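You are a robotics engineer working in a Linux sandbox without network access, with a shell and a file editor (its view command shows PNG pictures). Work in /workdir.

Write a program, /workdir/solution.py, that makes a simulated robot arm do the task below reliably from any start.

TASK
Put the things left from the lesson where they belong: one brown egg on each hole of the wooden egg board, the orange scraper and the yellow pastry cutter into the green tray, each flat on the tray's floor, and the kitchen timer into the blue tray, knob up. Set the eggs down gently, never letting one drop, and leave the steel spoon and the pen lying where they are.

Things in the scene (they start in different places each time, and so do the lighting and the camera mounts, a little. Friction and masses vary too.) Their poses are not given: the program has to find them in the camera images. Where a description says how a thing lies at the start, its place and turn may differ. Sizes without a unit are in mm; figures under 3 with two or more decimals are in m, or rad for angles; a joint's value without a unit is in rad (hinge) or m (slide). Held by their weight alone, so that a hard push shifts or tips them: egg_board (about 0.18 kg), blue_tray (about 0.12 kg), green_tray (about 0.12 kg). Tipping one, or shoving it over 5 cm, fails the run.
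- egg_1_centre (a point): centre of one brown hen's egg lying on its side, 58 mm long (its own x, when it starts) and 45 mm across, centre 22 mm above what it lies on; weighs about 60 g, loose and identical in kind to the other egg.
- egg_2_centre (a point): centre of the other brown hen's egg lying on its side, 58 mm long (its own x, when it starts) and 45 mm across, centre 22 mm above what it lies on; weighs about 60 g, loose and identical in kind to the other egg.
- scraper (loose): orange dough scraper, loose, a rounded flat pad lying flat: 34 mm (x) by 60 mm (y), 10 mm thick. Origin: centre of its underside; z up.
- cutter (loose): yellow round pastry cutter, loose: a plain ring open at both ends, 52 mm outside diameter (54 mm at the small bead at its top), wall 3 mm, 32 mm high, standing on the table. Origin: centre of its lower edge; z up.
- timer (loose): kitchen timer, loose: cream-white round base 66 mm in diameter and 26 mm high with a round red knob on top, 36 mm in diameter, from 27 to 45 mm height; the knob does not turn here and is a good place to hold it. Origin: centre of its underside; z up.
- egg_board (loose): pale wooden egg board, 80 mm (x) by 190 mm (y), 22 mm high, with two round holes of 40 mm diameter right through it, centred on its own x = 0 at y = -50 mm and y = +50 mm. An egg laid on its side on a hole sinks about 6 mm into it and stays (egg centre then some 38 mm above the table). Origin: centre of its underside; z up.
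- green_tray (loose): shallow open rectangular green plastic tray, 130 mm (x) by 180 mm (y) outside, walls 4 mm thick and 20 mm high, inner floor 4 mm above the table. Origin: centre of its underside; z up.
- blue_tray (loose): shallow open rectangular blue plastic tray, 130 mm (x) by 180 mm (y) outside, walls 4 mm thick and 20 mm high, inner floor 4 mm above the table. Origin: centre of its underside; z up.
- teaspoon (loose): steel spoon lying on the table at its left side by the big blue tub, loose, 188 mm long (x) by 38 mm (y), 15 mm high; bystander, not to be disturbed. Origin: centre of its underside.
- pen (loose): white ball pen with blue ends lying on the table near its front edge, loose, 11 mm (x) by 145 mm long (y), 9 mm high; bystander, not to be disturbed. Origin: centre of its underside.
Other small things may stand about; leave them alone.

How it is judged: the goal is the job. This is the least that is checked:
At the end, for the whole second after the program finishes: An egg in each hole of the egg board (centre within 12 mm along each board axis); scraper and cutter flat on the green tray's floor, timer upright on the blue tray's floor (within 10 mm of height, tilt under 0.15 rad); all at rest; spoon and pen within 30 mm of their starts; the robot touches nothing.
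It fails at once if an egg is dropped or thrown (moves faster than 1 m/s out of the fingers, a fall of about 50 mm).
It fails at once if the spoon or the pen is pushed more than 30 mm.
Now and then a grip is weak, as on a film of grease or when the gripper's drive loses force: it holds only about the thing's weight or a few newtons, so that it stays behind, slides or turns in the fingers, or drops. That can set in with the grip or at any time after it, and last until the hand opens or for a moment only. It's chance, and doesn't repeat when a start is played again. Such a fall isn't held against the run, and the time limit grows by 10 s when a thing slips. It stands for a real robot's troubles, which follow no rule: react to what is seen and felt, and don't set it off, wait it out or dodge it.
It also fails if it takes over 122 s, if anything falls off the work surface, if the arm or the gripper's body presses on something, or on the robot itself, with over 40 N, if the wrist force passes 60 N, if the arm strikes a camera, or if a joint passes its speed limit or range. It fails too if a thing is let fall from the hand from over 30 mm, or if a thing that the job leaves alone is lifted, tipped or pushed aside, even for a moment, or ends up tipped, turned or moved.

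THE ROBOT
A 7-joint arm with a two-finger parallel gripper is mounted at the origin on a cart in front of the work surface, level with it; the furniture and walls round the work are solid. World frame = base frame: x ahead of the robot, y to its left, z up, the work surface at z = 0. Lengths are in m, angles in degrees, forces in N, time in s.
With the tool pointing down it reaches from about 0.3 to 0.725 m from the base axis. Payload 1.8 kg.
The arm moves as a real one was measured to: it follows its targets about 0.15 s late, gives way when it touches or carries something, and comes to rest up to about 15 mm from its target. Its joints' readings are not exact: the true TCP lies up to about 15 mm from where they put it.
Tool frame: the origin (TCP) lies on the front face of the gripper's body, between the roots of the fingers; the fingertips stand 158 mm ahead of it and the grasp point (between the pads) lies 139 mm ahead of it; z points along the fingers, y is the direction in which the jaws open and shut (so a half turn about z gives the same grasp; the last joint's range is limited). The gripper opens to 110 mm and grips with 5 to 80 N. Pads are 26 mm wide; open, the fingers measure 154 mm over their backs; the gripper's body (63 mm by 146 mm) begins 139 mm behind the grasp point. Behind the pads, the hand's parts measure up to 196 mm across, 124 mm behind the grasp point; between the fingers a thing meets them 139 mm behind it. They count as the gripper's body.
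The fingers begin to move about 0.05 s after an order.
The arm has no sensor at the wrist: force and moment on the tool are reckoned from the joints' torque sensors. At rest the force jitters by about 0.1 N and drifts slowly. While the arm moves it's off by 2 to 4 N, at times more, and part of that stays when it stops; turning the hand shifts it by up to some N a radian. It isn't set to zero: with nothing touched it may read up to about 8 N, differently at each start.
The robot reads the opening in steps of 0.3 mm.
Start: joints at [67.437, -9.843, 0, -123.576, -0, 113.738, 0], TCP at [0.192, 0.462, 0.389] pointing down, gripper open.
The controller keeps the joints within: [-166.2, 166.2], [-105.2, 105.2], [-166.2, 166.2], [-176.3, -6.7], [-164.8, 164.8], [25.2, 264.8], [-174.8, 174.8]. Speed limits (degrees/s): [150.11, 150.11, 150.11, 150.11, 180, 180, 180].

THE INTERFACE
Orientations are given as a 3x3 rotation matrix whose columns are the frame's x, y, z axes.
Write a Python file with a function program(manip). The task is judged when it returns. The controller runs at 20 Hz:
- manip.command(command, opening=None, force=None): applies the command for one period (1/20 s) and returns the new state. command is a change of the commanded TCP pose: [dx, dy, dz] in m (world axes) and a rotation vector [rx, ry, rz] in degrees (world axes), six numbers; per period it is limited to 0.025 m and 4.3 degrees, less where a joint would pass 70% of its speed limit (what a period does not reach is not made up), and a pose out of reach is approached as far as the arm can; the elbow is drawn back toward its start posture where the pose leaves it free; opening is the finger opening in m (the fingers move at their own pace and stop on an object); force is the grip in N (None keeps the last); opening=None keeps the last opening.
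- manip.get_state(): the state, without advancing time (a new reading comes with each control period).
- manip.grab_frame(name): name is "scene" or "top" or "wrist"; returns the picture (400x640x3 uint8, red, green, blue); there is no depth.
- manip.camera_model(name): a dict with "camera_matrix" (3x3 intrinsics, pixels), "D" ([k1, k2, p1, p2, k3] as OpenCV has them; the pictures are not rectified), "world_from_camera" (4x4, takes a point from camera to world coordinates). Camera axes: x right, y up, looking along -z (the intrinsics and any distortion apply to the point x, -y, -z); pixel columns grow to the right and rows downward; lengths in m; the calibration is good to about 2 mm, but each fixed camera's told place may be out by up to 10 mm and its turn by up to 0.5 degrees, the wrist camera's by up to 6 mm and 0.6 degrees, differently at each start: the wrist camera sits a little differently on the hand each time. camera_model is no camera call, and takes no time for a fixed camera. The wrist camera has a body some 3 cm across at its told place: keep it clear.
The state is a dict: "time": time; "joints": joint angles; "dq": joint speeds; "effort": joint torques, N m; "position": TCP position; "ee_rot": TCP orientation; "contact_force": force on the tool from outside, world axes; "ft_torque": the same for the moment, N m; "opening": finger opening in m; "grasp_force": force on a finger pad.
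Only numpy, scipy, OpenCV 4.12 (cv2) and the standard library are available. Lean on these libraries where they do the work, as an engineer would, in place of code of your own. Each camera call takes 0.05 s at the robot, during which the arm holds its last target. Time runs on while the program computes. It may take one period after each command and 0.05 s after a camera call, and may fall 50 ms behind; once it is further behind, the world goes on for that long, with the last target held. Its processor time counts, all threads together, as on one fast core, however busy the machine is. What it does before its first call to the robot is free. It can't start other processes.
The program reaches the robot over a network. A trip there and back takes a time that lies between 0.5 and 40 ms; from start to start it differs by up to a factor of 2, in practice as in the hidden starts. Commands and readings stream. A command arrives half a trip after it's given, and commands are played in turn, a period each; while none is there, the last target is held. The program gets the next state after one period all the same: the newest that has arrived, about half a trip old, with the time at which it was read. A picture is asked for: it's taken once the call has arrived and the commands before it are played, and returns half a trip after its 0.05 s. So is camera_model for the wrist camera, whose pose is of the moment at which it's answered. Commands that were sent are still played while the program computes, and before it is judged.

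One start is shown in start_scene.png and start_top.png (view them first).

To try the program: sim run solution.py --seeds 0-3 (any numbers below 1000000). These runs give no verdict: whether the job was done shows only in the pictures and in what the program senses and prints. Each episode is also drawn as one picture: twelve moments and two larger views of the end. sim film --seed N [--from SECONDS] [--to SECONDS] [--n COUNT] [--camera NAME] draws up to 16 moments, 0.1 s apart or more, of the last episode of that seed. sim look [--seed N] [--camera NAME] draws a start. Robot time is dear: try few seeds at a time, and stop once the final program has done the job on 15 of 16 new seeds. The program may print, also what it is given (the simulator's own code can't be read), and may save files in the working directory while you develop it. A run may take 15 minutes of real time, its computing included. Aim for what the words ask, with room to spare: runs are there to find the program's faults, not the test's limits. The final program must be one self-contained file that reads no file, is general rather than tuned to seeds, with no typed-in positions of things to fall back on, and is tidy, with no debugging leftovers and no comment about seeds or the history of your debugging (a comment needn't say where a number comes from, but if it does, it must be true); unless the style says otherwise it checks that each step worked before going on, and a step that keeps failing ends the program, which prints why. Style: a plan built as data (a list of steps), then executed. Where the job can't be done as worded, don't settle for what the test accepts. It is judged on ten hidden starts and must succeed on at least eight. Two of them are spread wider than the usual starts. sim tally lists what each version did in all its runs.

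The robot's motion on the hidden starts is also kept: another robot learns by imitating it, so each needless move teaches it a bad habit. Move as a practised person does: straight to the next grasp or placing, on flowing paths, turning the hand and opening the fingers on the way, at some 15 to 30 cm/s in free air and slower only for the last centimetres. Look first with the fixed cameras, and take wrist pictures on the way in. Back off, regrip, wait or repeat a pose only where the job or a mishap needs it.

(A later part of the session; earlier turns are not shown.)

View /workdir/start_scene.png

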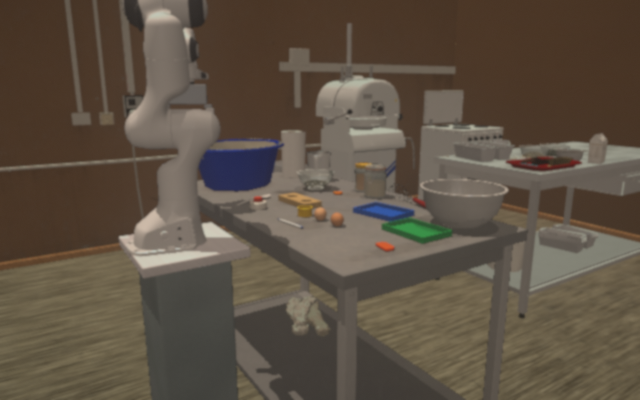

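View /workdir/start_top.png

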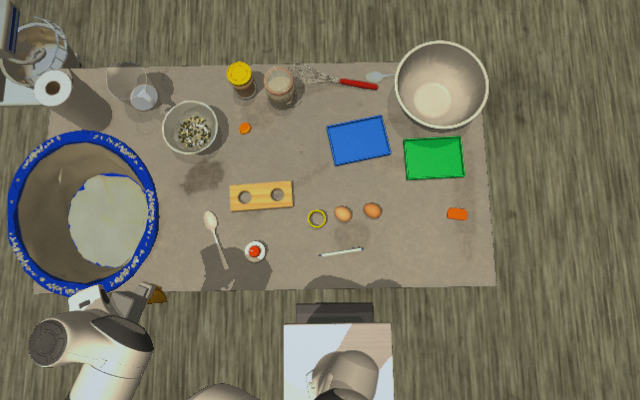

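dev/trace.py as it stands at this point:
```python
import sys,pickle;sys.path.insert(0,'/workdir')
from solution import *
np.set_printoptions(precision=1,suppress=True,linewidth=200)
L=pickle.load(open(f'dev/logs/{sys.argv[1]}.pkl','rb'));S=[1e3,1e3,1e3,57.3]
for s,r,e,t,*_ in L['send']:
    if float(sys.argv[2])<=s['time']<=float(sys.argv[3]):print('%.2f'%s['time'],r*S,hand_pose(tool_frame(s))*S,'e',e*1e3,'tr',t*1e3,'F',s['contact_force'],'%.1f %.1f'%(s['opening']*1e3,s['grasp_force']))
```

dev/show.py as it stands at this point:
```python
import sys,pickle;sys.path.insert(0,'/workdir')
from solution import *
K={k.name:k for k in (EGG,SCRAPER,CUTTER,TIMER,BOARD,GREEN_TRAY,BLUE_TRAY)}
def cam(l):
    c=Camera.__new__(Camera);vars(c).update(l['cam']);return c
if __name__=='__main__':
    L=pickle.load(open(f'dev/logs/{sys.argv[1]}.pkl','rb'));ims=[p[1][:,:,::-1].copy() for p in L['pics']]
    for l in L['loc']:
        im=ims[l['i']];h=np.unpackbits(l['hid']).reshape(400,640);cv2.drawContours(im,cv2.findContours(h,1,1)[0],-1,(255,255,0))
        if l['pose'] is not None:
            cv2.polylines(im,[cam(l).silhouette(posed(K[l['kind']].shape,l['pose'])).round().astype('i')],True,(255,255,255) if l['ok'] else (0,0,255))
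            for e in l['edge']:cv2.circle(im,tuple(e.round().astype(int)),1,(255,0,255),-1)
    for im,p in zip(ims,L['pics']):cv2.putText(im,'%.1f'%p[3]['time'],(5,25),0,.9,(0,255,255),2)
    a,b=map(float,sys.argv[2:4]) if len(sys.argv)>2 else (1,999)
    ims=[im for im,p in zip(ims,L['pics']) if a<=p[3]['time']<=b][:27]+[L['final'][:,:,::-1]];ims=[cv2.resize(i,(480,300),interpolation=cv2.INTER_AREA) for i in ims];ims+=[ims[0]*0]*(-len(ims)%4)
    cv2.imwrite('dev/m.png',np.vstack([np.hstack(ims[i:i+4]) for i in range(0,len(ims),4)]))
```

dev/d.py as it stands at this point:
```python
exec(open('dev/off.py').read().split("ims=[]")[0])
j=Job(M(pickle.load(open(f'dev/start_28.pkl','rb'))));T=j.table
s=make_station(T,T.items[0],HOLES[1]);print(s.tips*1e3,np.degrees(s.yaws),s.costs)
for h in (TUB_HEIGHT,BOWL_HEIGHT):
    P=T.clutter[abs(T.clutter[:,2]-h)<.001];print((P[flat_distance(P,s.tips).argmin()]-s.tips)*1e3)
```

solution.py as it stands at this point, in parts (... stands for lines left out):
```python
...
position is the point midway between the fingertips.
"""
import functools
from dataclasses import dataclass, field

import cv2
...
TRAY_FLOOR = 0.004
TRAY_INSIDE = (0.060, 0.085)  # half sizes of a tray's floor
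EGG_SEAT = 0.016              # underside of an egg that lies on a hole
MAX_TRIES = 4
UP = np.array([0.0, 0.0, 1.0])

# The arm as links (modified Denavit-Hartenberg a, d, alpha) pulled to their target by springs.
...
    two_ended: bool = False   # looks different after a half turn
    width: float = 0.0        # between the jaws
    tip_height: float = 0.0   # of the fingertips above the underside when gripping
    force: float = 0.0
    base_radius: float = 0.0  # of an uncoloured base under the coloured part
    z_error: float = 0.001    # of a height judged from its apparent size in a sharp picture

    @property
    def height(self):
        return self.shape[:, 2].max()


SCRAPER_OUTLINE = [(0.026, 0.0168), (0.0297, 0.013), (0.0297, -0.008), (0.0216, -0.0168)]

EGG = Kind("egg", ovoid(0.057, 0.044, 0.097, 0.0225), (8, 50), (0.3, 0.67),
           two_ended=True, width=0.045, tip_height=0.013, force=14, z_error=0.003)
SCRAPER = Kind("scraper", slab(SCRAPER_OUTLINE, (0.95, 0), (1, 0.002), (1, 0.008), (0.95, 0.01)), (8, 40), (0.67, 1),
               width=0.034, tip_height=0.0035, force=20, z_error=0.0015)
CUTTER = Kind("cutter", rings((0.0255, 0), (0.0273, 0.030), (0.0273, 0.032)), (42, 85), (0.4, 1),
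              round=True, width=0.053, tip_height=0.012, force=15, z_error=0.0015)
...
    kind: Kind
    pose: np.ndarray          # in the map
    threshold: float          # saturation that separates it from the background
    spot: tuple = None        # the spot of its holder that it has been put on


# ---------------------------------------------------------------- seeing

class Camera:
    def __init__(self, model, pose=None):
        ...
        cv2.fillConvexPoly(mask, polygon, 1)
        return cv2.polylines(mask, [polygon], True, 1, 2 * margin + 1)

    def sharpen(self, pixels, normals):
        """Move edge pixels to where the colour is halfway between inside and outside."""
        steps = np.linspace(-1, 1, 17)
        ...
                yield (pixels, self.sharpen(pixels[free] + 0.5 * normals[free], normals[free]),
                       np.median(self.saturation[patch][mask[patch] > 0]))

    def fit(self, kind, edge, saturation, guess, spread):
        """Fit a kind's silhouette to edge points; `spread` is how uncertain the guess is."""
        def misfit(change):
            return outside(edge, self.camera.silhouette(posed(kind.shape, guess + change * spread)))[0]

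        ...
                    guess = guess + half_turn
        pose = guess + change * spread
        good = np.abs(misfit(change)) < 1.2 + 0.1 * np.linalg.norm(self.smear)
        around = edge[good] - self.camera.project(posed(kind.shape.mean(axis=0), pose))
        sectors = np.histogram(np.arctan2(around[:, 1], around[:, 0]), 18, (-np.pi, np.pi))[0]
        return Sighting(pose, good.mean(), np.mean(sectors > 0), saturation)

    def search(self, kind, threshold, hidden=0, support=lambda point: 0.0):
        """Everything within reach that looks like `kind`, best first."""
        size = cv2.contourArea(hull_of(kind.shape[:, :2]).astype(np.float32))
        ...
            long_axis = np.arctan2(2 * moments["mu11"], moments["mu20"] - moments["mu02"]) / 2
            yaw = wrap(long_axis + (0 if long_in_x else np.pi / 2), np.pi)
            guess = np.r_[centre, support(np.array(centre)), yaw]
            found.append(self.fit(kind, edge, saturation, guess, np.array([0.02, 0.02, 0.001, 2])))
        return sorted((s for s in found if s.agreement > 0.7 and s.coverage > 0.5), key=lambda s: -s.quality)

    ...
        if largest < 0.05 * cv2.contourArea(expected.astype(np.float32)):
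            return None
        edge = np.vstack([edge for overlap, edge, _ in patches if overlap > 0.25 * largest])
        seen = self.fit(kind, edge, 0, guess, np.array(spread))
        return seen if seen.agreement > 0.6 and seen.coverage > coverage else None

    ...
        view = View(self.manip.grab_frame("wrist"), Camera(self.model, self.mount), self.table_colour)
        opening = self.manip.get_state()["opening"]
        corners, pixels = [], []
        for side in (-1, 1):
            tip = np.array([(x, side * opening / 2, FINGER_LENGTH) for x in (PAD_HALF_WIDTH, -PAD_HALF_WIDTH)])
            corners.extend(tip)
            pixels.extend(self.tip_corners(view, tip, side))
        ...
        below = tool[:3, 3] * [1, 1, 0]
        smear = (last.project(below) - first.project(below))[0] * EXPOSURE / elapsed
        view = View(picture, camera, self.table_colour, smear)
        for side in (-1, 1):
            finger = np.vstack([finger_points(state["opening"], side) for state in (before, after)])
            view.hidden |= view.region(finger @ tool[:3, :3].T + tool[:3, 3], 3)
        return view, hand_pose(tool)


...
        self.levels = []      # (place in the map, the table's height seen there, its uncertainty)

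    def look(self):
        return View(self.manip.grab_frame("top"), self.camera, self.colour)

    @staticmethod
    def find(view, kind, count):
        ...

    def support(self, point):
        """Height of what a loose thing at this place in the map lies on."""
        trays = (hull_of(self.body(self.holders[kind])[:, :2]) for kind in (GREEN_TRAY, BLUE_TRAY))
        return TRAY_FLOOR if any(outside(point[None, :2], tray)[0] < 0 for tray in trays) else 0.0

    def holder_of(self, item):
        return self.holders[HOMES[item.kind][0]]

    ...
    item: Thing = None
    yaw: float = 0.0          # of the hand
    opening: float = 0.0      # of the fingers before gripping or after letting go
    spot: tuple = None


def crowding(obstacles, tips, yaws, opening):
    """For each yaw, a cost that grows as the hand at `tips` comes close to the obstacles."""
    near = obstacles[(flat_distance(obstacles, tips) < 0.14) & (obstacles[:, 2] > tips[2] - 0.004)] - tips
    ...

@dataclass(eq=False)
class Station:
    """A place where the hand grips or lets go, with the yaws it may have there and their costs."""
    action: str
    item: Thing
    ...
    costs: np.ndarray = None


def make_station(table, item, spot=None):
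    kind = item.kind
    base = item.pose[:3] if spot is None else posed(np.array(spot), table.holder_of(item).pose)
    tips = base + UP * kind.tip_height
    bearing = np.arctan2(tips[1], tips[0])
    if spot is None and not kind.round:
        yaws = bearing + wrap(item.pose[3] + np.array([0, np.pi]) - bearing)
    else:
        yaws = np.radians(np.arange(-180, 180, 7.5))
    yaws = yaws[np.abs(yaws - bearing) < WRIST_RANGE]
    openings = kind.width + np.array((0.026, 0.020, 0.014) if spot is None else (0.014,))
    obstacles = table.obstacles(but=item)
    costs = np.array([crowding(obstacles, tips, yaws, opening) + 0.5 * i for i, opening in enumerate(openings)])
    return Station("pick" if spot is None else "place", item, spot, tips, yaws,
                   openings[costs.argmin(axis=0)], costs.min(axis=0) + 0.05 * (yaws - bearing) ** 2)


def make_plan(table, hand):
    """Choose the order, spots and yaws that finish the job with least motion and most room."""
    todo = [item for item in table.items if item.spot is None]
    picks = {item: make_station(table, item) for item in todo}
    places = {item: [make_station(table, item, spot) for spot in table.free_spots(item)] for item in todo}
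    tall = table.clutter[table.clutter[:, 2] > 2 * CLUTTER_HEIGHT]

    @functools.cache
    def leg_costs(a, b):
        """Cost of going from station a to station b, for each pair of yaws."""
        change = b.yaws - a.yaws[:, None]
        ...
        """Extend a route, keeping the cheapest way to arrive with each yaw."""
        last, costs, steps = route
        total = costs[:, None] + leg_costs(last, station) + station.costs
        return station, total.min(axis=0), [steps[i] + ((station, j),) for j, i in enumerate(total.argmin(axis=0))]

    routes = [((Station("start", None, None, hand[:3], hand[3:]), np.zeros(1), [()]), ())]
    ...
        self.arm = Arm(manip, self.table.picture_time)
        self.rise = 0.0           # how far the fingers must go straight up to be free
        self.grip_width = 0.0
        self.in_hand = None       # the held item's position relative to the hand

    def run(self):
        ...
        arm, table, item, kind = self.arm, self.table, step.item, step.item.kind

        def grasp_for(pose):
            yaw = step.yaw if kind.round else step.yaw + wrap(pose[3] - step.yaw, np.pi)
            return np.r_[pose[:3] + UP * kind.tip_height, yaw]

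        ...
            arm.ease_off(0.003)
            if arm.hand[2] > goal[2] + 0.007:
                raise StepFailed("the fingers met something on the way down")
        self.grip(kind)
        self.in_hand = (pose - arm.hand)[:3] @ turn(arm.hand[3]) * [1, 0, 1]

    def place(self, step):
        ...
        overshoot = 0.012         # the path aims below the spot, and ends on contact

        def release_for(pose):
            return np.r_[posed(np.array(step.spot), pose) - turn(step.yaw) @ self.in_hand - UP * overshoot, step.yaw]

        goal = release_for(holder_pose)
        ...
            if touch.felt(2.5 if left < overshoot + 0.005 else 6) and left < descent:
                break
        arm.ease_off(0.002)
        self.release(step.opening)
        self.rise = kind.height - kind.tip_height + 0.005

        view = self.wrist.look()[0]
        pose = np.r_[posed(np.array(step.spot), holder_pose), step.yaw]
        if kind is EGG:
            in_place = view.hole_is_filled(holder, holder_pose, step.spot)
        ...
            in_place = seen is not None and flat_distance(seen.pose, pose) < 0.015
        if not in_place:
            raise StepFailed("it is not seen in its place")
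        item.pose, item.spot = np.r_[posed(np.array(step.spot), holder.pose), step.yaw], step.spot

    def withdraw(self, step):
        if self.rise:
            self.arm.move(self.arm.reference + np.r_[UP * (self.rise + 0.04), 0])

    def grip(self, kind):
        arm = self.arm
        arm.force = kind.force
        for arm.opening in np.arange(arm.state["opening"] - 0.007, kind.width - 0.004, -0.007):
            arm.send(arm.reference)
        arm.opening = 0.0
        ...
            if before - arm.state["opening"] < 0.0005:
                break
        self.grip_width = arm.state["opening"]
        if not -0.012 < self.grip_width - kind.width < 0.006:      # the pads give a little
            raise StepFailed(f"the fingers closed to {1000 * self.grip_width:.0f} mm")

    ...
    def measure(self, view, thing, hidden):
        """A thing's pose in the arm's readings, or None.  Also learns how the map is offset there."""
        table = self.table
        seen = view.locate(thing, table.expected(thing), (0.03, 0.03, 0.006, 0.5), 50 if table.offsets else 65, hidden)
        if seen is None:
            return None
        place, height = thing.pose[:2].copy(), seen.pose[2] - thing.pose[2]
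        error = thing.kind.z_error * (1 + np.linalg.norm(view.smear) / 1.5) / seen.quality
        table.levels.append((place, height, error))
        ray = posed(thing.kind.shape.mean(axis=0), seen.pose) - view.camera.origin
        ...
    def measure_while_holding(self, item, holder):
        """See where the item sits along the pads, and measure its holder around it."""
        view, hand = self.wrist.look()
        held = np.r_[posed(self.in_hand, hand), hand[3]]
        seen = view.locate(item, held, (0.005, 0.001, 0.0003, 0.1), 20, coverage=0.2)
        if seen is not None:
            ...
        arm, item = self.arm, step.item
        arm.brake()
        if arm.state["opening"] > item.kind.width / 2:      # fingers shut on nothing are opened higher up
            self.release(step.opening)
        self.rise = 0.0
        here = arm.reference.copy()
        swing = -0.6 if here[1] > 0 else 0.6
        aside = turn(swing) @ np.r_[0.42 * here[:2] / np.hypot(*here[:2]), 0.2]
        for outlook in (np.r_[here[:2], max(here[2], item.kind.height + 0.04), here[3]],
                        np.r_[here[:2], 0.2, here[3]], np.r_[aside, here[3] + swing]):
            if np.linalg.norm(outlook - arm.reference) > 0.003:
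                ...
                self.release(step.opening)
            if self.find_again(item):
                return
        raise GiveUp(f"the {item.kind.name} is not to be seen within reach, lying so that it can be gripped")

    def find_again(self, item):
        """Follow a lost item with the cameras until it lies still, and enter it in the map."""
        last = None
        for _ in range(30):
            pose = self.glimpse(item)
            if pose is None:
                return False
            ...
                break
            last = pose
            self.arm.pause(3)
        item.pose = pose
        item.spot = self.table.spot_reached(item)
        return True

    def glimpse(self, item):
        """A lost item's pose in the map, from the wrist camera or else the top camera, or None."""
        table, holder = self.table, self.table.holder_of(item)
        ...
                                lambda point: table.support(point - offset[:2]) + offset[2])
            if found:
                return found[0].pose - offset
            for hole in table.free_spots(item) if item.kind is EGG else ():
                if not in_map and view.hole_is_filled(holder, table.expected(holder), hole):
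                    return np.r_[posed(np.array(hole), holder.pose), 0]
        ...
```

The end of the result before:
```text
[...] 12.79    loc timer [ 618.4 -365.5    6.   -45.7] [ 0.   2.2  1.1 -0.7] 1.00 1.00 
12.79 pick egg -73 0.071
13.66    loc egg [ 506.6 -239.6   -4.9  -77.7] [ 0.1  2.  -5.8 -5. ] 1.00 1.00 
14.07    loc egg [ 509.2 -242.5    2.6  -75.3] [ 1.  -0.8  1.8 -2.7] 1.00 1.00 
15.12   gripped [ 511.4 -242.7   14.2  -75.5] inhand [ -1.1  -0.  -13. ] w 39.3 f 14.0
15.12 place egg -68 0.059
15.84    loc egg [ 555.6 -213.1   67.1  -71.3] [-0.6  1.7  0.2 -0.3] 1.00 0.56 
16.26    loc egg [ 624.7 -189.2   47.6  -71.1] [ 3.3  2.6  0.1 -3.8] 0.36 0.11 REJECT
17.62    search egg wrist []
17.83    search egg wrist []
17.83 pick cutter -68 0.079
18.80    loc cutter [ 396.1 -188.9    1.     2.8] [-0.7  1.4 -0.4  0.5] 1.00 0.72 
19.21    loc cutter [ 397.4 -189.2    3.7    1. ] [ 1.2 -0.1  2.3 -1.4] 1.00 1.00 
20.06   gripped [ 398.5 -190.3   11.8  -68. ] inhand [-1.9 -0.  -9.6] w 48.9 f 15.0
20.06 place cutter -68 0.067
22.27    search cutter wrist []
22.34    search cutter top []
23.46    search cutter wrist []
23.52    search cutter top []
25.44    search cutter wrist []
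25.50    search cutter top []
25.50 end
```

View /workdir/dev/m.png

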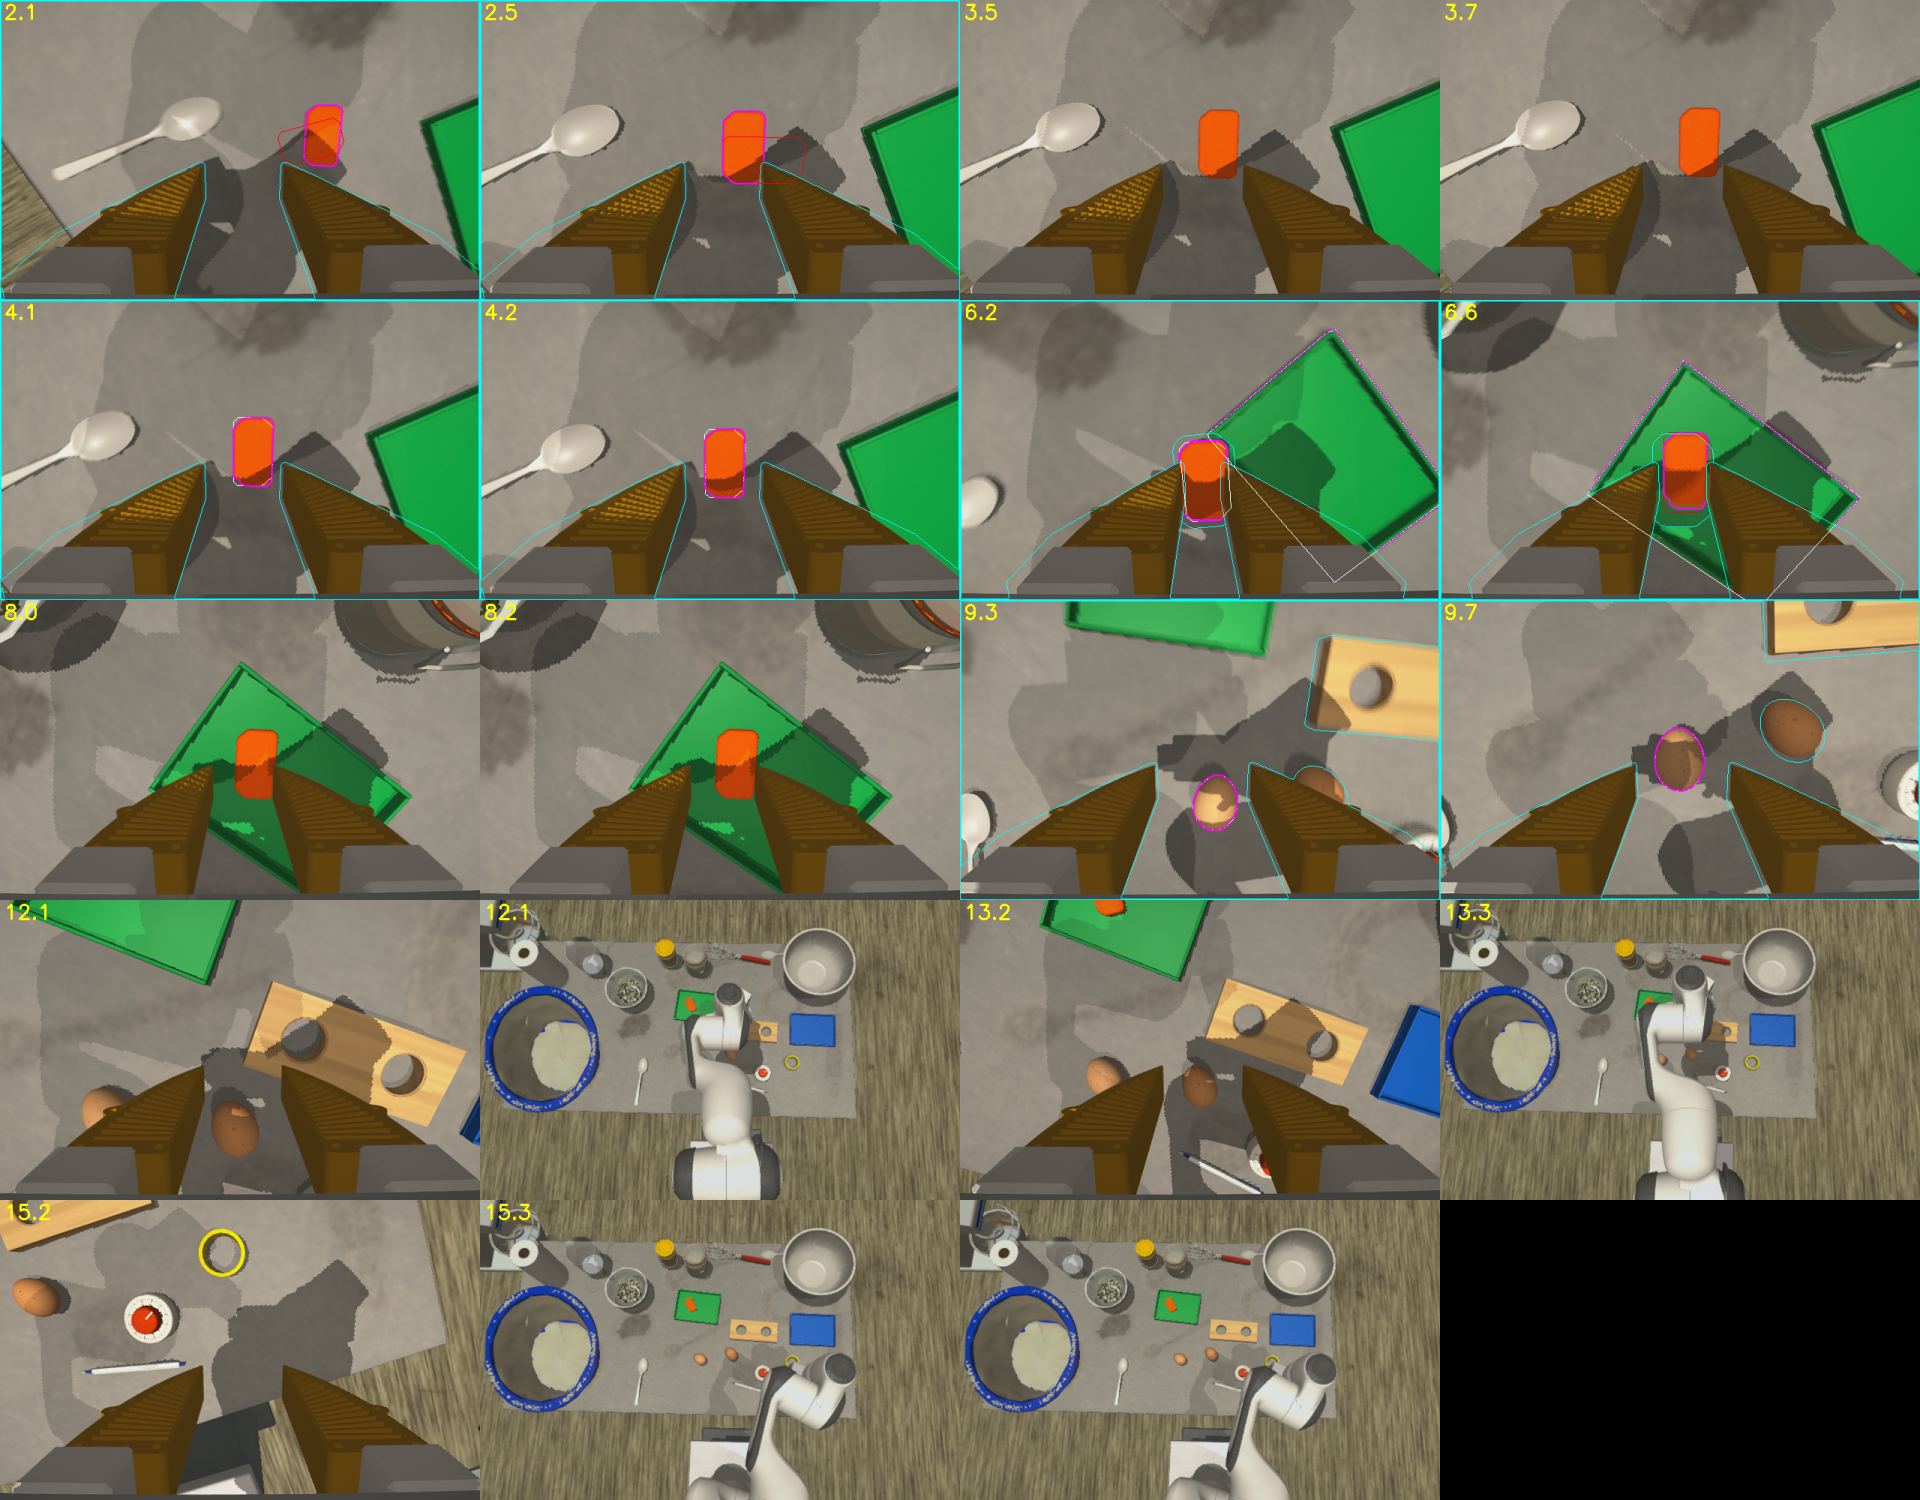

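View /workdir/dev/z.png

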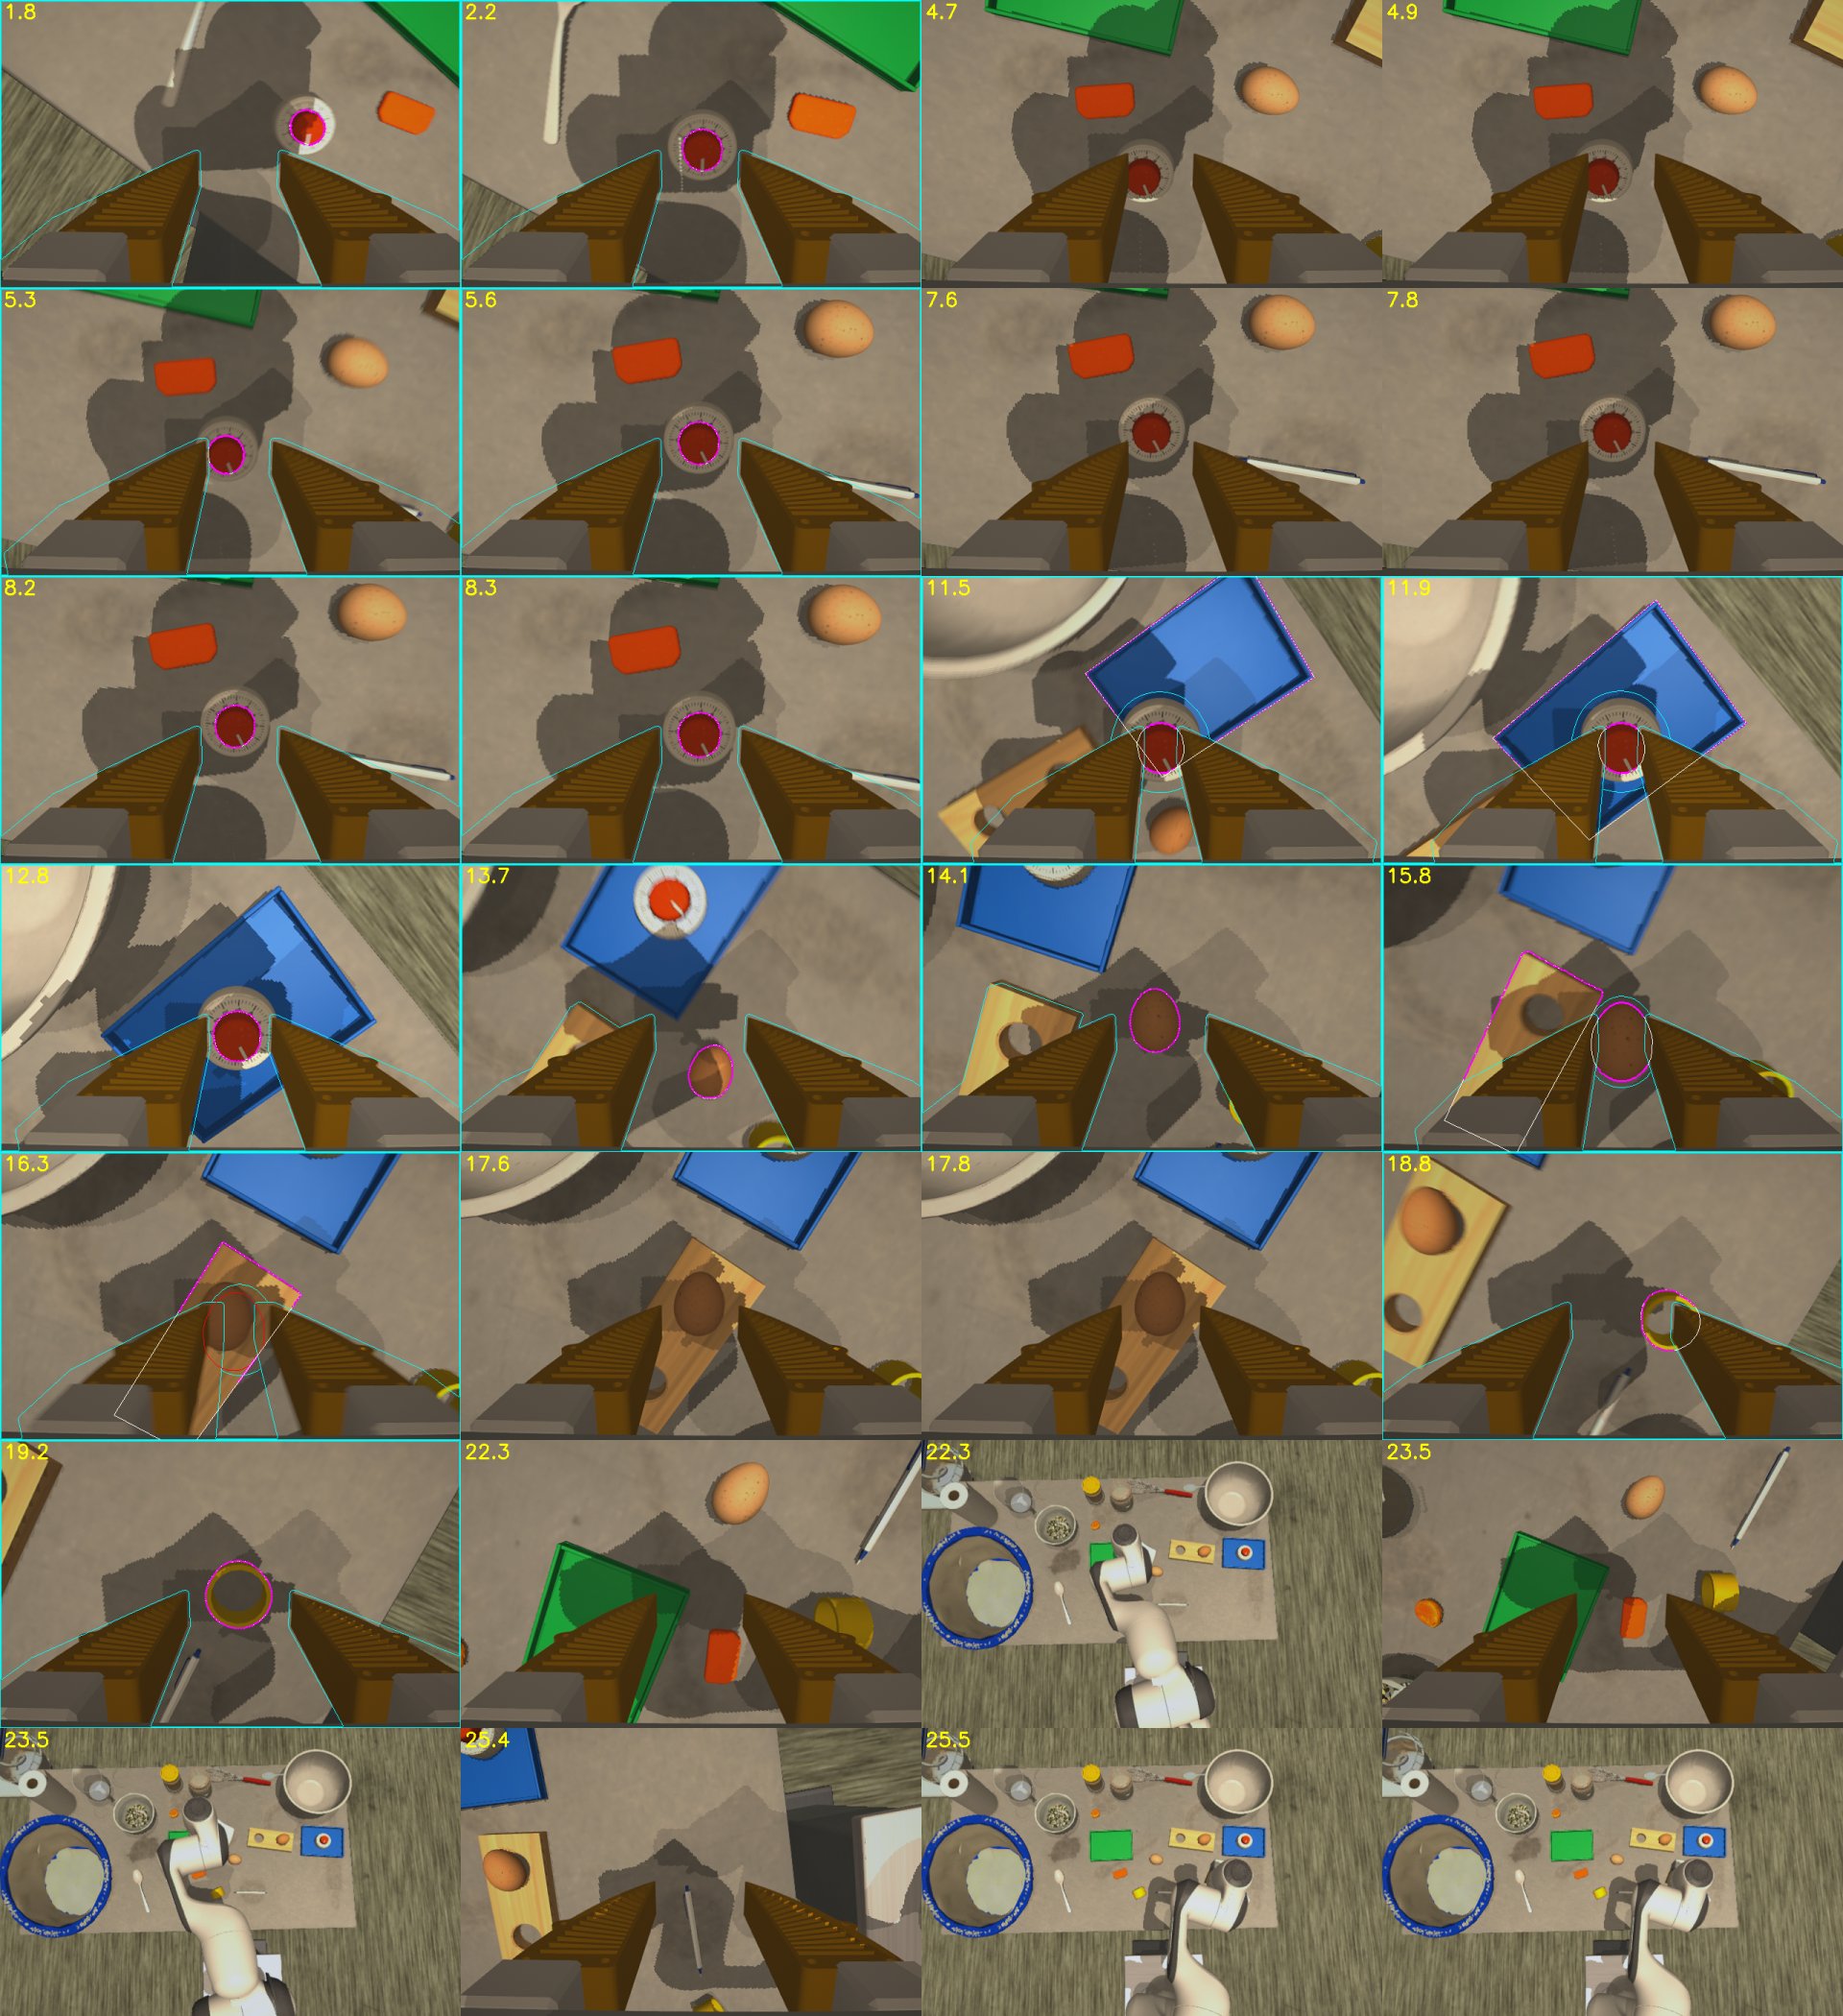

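```bash
cd /workdir; python3 dev/trace.py d4f3 6.25 6.9; python3 - <<'E'
exec(open('/workdir/dev/ed.py').read())
rep("               width=0.034,","               two_ended=True, width=0.034,")
between("        def misfit(change):","        around = edge",'''        def misfit(pose):
            return outside(edge, self.camera.silhouette(posed(kind.shape, pose)))[0]

        def refined(start, freedom, scale):
            def robust(change):
                error = misfit(start + change * freedom) / scale
                return np.r_[scale * np.sign(error) * np.sqrt(np.log1p(error ** 2)), change]

            return start + freedom * least_squares(robust, np.zeros(4), lambda c: approx_fprime(c, robust, 1e-4),
                                                   method="lm", x_scale=1.0, ftol=3e-3, max_nfev=8).x

        pose = refined(refined(guess, spread * [1, 1, 0, 0], 20), spread, 4)
        if kind.two_ended:
            pose = min(pose, pose + [0, 0, 0, np.pi], key=lambda option: np.abs(misfit(option)).sum())
        pose = refined(pose, spread, 0.8)
        good = np.abs(misfit(pose)) < tolerance + 0.1 * np.linalg.norm(self.smear)
''')
rep("def fit(self, kind, edge, saturation, guess, spread):","def fit(self, kind, edge, saturation, guess, spread, tolerance):")
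rep("support=lambda point: 0.0):","support=lambda point: 0.0, tolerance=EXACT):")
rep("np.array([0.02, 0.02, 0.001, 2])))","np.array([0.02, 0.02, 0.0007, 2]), tolerance))")
rep("guess, np.array(spread))","guess, np.array(spread), ROUGH if thing.askew else EXACT)")
rep("MAX_TRIES = 4\n","EXACT, ROUGH = 1.2, 4.0        # pixels by which an outline may differ from its model\nMAX_TRIES = 4\n")
rep("has been put on\n","has been put on\n    askew: bool = False       # it has fallen, and may be lying tilted\n")
between("        seen = view.locate(thing, table.expected(thing), (0.03","        place, height",'''        spread = (0.03, 0.03, 0.0001 if thing.askew else 0.005, 0.5)
        seen = view.locate(thing, table.expected(thing), spread, 50 if table.offsets else 65, hidden)
        if seen is None or thing.askew:
            return seen and seen.pose
''')
# grasp directions
rep("    spot: tuple = None\n\n\ndef crowding","    spot: tuple = None\n    skew: float = 0.0         # of the hand from the item's own yaw when gripping\n\n\ndef crowding")
between("    if spot is None and not kind.round:","def make_plan",'''    yaws = np.radians(np.arange(-180, 180, 7.5))
    skews = np.zeros_like(yaws)
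    if spot is None and not kind.round:
        skews = np.radians(np.r_[kind.skews, np.add(kind.skews, 180)])
        yaws = bearing + wrap(item.pose[3] + skews - bearing)
    in_range = np.abs(yaws - bearing) < WRIST_RANGE
    yaws, skews = yaws[in_range], wrap(skews[in_range], np.pi)
    gaps = np.array((0.026, 0.020, 0.014) if spot is None else (RELEASE_GAP,))
    openings = gaps[:, None] + [kind.span(skew) for skew in skews]
    obstacles = table.obstacles(but=item)
    costs = np.array([crowding(obstacles, tips, yaws, row[:, None]) + 0.5 * i for i, row in enumerate(openings)])
    steps = [Step("pick" if spot is None else "place", item, yaws[j], openings[i, j], spot, skews[j])
             for j, i in enumerate(costs.argmin(axis=0))]
    awkward = np.interp(np.degrees(np.abs(skews)), (0, 15, 45), (0, 2, 10)) + 0.05 * (yaws - bearing) ** 2
    return Station(tips, yaws, costs.min(axis=0) + awkward, steps)


''')
between('''    """A place where the hand grips''',"def make_station",'''    """A place where the hand grips or lets go, with a cost and a Step for each yaw it may have there."""
    tips: np.ndarray
    yaws: np.ndarray
    costs: np.ndarray = None
    steps: list = None


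''')
between("        return station, total.min","# ------",'''        return station, total.min(axis=0), [steps[i] + [step] for step, i in zip(station.steps, total.argmin(axis=0))]

    routes = [((Station(hand[:3], hand[3:]), np.zeros(1), [[]]), {})]
    for _ in todo:
        routes = [(advance(advance(route, picks[item]), place), {**done, item: place})
                  for route, done in routes for item in todo if item not in done for place in places[item]
                  if all(flat_distance(place.tips, other.tips) > 0.01 for other in done.values())]
        routes = sorted(routes, key=lambda entry: entry[0][1].min())[:120]
    _, costs, steps = routes[0][0]
    return steps[costs.argmin()] + [Step("withdraw")]


''')
rep("""        return self.shape[:, 2].max()
""","""        return self.shape[:, 2].max()

    def span(self, skew):
        \"\"\"Width between jaws that are turned by `skew` from their usual direction.\"\"\"
        return self.width + np.ptp(self.shape @ turn(skew)[:, 1]) - np.ptp(self.shape[:, 1])
""")
rep("    force: float = 0.0\n","    force: float = 0.0\n    skews: tuple = (0,)       # degrees by which the jaws may be turned where room is short\n")
rep("force=14, z_error=0.003)","force=14, z_error=0.003,\n           skews=tuple(range(-75, 91, 15)))");rep("force=20, z_error=0.0015)","force=20, z_error=0.0015, skews=(0, 90))")
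rep("MAX_TRIES = 4\n","RELEASE_GAP = 0.014           # by which the fingers open beyond a thing to let it go\nPAD_GIVE = 0.005              # by which they close beyond its width when gripping\nMAX_TRIES = 4\n")
rep("wrap(pose[3] - step.yaw, np.pi)","wrap(pose[3] + step.skew - step.yaw, np.pi)")
rep("yaw = step.yaw if kind.round else step.yaw + wrap(pose[3] + step.skew - step.yaw, np.pi)\n            return np.r_[pose[:3] + UP * kind.tip_height, yaw]","twist = 0 if kind.round else np.clip(wrap(pose[3] + step.skew - step.yaw, np.pi), -0.2, 0.2)\n            return np.r_[pose[:3] + UP * kind.tip_height, step.yaw + twist]")
rep("self.grip(kind)","self.grip(kind, kind.span(step.skew))");rep("def grip(self, kind):","def grip(self, kind, span):");rep("kind.width - 0.004, -0.007","span - 0.004, -0.007")
between("        if not -0.012 <","\n","        if not kind.width - 0.007 < self.grip_width + PAD_GIVE < span + 0.011:")
rep("        self.in_hand = (pose - arm.hand)[:3] @ turn(arm.hand[3]) * [1, 0, 1]","        self.in_hand = np.r_[(pose - arm.hand)[:3] @ turn(arm.hand[3]) * [1, 0, 1], -step.skew]")
rep("turn(step.yaw) @ self.in_hand -","turn(step.yaw) @ self.in_hand[:3] -")
rep("np.r_[posed(self.in_hand, hand), hand[3]]","np.r_[posed(self.in_hand[:3], hand), hand[3] + self.in_hand[3]]");rep("item's position relative","item's pose relative")
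rep("""        self.release(step.opening)
        self.rise = kind.height""","""        self.release(max(step.opening, self.grip_width + PAD_GIVE + RELEASE_GAP))
        item.askew = False
        self.rise = kind.height""")
rep("holder.pose), step.yaw], step.spot","holder.pose), pose[3]], step.spot");rep("holder_pose), step.yaw]","holder_pose), step.yaw + self.in_hand[3]]")
between("        for outlook in","        raise GiveUp(f\"the {item",'''        for outlook, tolerances in ((np.r_[here[:2], max(here[2], item.kind.height + 0.04), here[3]], [EXACT]),
                                    (np.r_[here[:2], 0.2, here[3]], [EXACT]),
                                    (np.r_[aside, here[3] + swing], [EXACT, 2 * EXACT])):
            if np.linalg.norm(outlook - arm.reference) > 0.003:
                arm.move(outlook)
            if arm.opening < step.opening:
                self.release(step.opening)
            if any(self.find_again(item, tolerance) for tolerance in tolerances):
                return
''')
rep("def find_again(self, item):","def find_again(self, item, tolerance):");rep("self.glimpse(item)","self.glimpse(item, tolerance)")
rep("""        item.pose = pose
        item.spot = self.table.spot_reached(item)""","""        item.pose, item.askew = pose, True
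        item.spot = self.table.spot_reached(item) if tolerance == EXACT else None""")
between("    def glimpse","            for hole in",'''    def glimpse(self, item, tolerance):
        """A lost item's pose in the map, from the wrist camera or else the top camera, or None."""
        table, holder = self.table, self.table.holder_of(item)
        others = [thing for thing in (*table.items, table.holders[BOARD]) if thing is not item]
        for in_map in (False, True):
            view = table.look() if in_map else self.wrist.look()[0]
            offset = np.zeros(4) if in_map else table.offset(self.arm.reference)
            hidden = self.masks(view, others if in_map else table.lookalikes(item), 1, in_map)
            for seen in view.search(item.kind, item.threshold, hidden,
                                    lambda point: table.support(point - offset[:2]) + offset[2], tolerance):
                if flat_distance(table.clutter, seen.pose - offset).min() > 0.01:
                    return seen.pose - offset
''')
rep('''        return View(self.manip.grab_frame("top"), self.camera, self.colour)
''','''        view = View(self.manip.grab_frame("top"), self.camera, self.colour)
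        state = self.manip.get_state()
        view.hide_fingers(tool_frame(state), [state["opening"]], 6)
        return view
''')
between("        for side in (-1, 1):\n            finger = np.vstack","        return view, hand_pose",'''        view.hide_fingers(tool, [before["opening"], after["opening"]], 3)
''')
rep("    def sharpen(",'''    def hide_fingers(self, tool, openings, margin):
        for side in (-1, 1):
            finger = np.vstack([finger_points(opening, side) for opening in openings])
            self.hidden |= self.region(finger @ tool[:3, :3].T + tool[:3, 3], margin)

    def sharpen(''')
between("        trays = (hull_of","    def holder_of",'''        for kind, holder in self.holders.items():
            if outside(point[None, :2], hull_of(self.body(holder)[:, :2]))[0] < 0:
                return BOARD.height if kind is BOARD else TRAY_FLOOR
        return 0.0

''')
rep("import dataclass, field","import dataclass")
save()
E
export OPENBLAS_NUM_THREADS=1; python3 dev/off.py | grep -E "\(|the|^\["; cat > dev/d.py <<'E'
import sys;sys.path.insert(0,'dev')
from show import *
np.set_printoptions(precision=2,suppress=True,linewidth=200)
L=pickle.load(open('dev/logs/a124.pkl','rb'));im=L['pics'][-1][1];print(L['things'],[(l['kind'],l['thr']) for l in L['loc']][-1])
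v=View(im,None,L['colour']);print(v.saturation[204:220,284:304])
cv2.imwrite('dev/z.png',cv2.resize(im[180:240,270:360,::-1],None,fx=8,fy=8,interpolation=0))
E
python3 dev/d.py
```

View /workdir/dev/z.png

```text
6.26 [436.8 115.7  32.    7.5] [439.  115.8  30.2   7.2] e [-2.2 -0.2  1.8] tr [ 0.3 -0.8  1.7] F [ 2.6  0.5 -1.5] 39.9 0.0
6.31 [436.8 115.7  32.    7.5] [439.  115.9  30.2   7.2] e [-2.2 -0.2  1.8] tr [ 0.3 -0.8  1.7] F [ 3.  -0.8 -0.2] 31.5 20.8
6.36 [436.8 115.7  32.    7.5] [439.  115.9  30.2   7.2] e [-2.2 -0.3  1.8] tr [ 0.3 -0.8  1.7] F [ 2.8  0.6 -1.2] 31.2 25.0
6.41 [436.8 115.7  34.2   7.5] [439.  115.9  30.2   7.2] e [-2.2 -0.3  1.9] tr [ 0.1 -0.8  1.9] F [ 2.7  0.7 -1.5] 31.2 25.0
6.46 [436.8 115.7  36.7   7.5] [439.  115.9  30.2   7.2] e [-2.2 -0.3  1.9] tr [-0.1 -0.8  2.1] F [ 2.8  0.5 -1.7] 31.2 25.0
6.51 [436.8 115.6  41.1   7.5] [439.4 116.2  31.    7.2] e [-2.2 -0.3  3.3] tr [-0.3 -0.8  2.4] F [ 2.1 -0.2 -3.3] 30.6 12.8
6.56 [436.9 115.5  47.2   7.5] [440.4 116.7  34.4   7.2] e [-2.6 -0.5  4.9] tr [-0.5 -0.9  2.6] F [ 2.2  0.  -2.8] 30.3 9.5
6.61 [437.1 114.9  54.8   7.4] [442.1 117.3  40.8   7.3] e [-3.6 -1.   5.3] tr [-0.6 -0.9  2.7] F [ 2.7  0.2 -2.8] 28.2 9.1
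6.66 [437.7 113.4  63.6   7.3] [443.7 117.8  49.8   7.3] e [-5.2 -1.8  4.4] tr [-0.6 -0.8  2.6] F [ 3.4  1.8 -3.5] 15.3 0.0
6.71 [438.5 111.6  70.7   7.2] [444.8 117.3  60.3   7.3] e [-6.7 -2.7  2.5] tr [-0.9 -0.9  2.7] F [ 3.   2.  -2.3] 5.4 0.0
6.76 [439.  110.3  76.    7.1] [445.2 114.4  71.    7. ] e [-7.2 -3.4  0.4] tr [-1.4 -1.2  2.7] F [ 2.6  0.7 -0.8] 1.8 0.0
6.81 [439.4 109.4  79.6   7. ] [444.4 110.4  80.1   6.7] e [-7.  -2.2 -2.6] tr [-1.9 -1.3  2.5] F [ 3.5 -1.   0.5] 0.6 0.0
6.86 [439.6 108.9  81.4   7. ] [442.3 107.7  86.5   6.6] e [-5.6  0.3 -5.9] tr [-2.3 -1.3  2.1] F [ 2.  -2.4  0.4] 0.6 0.0
2 0.44 0.08 [2.7 5.1 1.3] t7 t-22 e-25(1.7) e-22 e-27 e-15 c-15 c0 s1 s0
12 0.41 0.08 [-1.6  1.8  4.3] e123 e38 e32 e0 c-30 c-30 s-40(0.4) s-38 t-38 t-38
23 0.36 0.08 [ 1.6 -0.1 -1.7] e92 e82 e81(0.3) e38 t15 t15 c15 c7 s7 s7
24 0.39 0.08 [-5.   5.8 -1.2] s74(0.7) s53 c0 c0 e-30 e-38 e-55 e-15 t-15 t-15
25 0.41 0.08 [5.1 2.6 1.9] e75(2.0) e60 t60 t60 s59 s15 e-10 e-7 c-7 c0
28 0.41 0.08 [-3.6  3.2 -1.6] t38 t0 s-9 s-30 c-38 c-45 e-78 e7 e12 e30(0.7)
29 0.51 0.13 [3.2 0.5 3.3] e16 e7(0.7) t7 t7 s8 s-68 e-89 e-30 c-30 c-30
30 0.42 0.09 [ 2.6  1.3 -2.3] e40 e30 t30 t22 c22 c-38 s-59 s-60 e-117(2.2) e-75
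[0.7 1.1 1.3] [2.6 2.6 2.5]
[('egg board', array([ 0.57, -0.09, -0.  , -0.06])), ('green tray', array([ 0.67,  0.14, -0.  , -0.1 ])), ('blue tray', array([ 0.58, -0.33, -0.  , -0.03])), ('egg', array([ 0.46,  0.1 , -0.  , -0.11])), ('egg', array([ 0.48, -0.  , -0.  ,  0.64])), ('scraper', array([ 0.53,  0.27, -0.  ,  1.03])), ('cutter', array([ 0.45, -0.24, -0.  ,  1.02])), ('timer', array([ 0.4 , -0.12, -0.  ,  0.21]))] ('egg', np.float32(0.30412033))
[[0.01 0.01 0.01 0.02 0.08 0.14 0.2  0.28 0.23 0.17 0.12 0.05 0.02 0.01 0.02 0.01 0.01 0.01 0.   0.01]
 [0.01 0.01 0.02 0.2  0.38 0.41 0.41 0.46 0.45 0.42 0.39 0.32 0.25 0.07 0.01 0.   0.01 0.01 0.   0.01]
 [0.   0.04 0.22 0.4  0.45 0.48 0.46 0.47 0.46 0.47 0.47 0.45 0.43 0.3  0.09 0.01 0.01 0.01 0.01 0.01]
 [0.01 0.12 0.41 0.45 0.46 0.46 0.46 0.47 0.47 0.47 0.46 0.46 0.47 0.46 0.37 0.2  0.02 0.02 0.01 0.  ]
 [0.02 0.3  0.45 0.46 0.47 0.47 0.48 0.46 0.46 0.47 0.47 0.47 0.46 0.46 0.44 0.38 0.1  0.01 0.01 0.01]
 [0.06 0.42 0.44 0.46 0.47 0.48 0.46 0.47 0.46 0.46 0.47 0.47 0.46 0.45 0.45 0.42 0.3  0.02 0.02 0.01]
 [0.09 0.45 0.45 0.46 0.46 0.46 0.46 0.46 0.45 0.45 0.44 0.47 0.46 0.46 0.45 0.43 0.4  0.16 0.01 0.01]
 [0.06 0.39 0.46 0.46 0.47 0.46 0.47 0.44 0.44 0.43 0.43 0.43 0.46 0.47 0.46 0.43 0.42 0.28 0.02 0.  ]
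 [0.04 0.31 0.45 0.45 0.46 0.46 0.46 0.46 0.45 0.43 0.42 0.43 0.46 0.46 0.46 0.46 0.44 0.33 0.01 0.01]
 [0.01 0.14 0.43 0.46 0.46 0.48 0.46 0.46 0.45 0.43 0.42 0.44 0.46 0.46 0.46 0.46 0.43 0.33 0.01 0.02]
 [0.01 0.05 0.33 0.44 0.45 0.47 0.46 0.46 0.46 0.45 0.45 0.45 0.47 0.46 0.47 0.45 0.42 0.28 0.03 0.02]
 [0.01 0.02 0.12 0.38 0.46 0.46 0.46 0.46 0.46 0.47 0.46 0.47 0.46 0.46 0.45 0.44 0.36 0.16 0.01 0.03]
 [0.01 0.01 0.02 0.13 0.39 0.44 0.46 0.46 0.48 0.46 0.45 0.45 0.45 0.45 0.45 0.41 0.31 0.05 0.01 0.01]
 [0.   0.01 0.   0.02 0.12 0.39 0.45 0.45 0.46 0.44 0.45 0.45 0.45 0.44 0.42 0.38 0.12 0.01 0.03 0.  ]
 [0.01 0.   0.   0.02 0.03 0.1  0.24 0.44 0.42 0.45 0.44 0.45 0.41 0.41 0.26 0.1  0.02 0.   0.01 0.01]
 [0.01 0.01 0.01 0.01 0.02 0.02 0.05 0.1  0.19 0.32 0.31 0.32 0.24 0.14 0.03 0.03 0.01 0.   0.01 0.01]]
```

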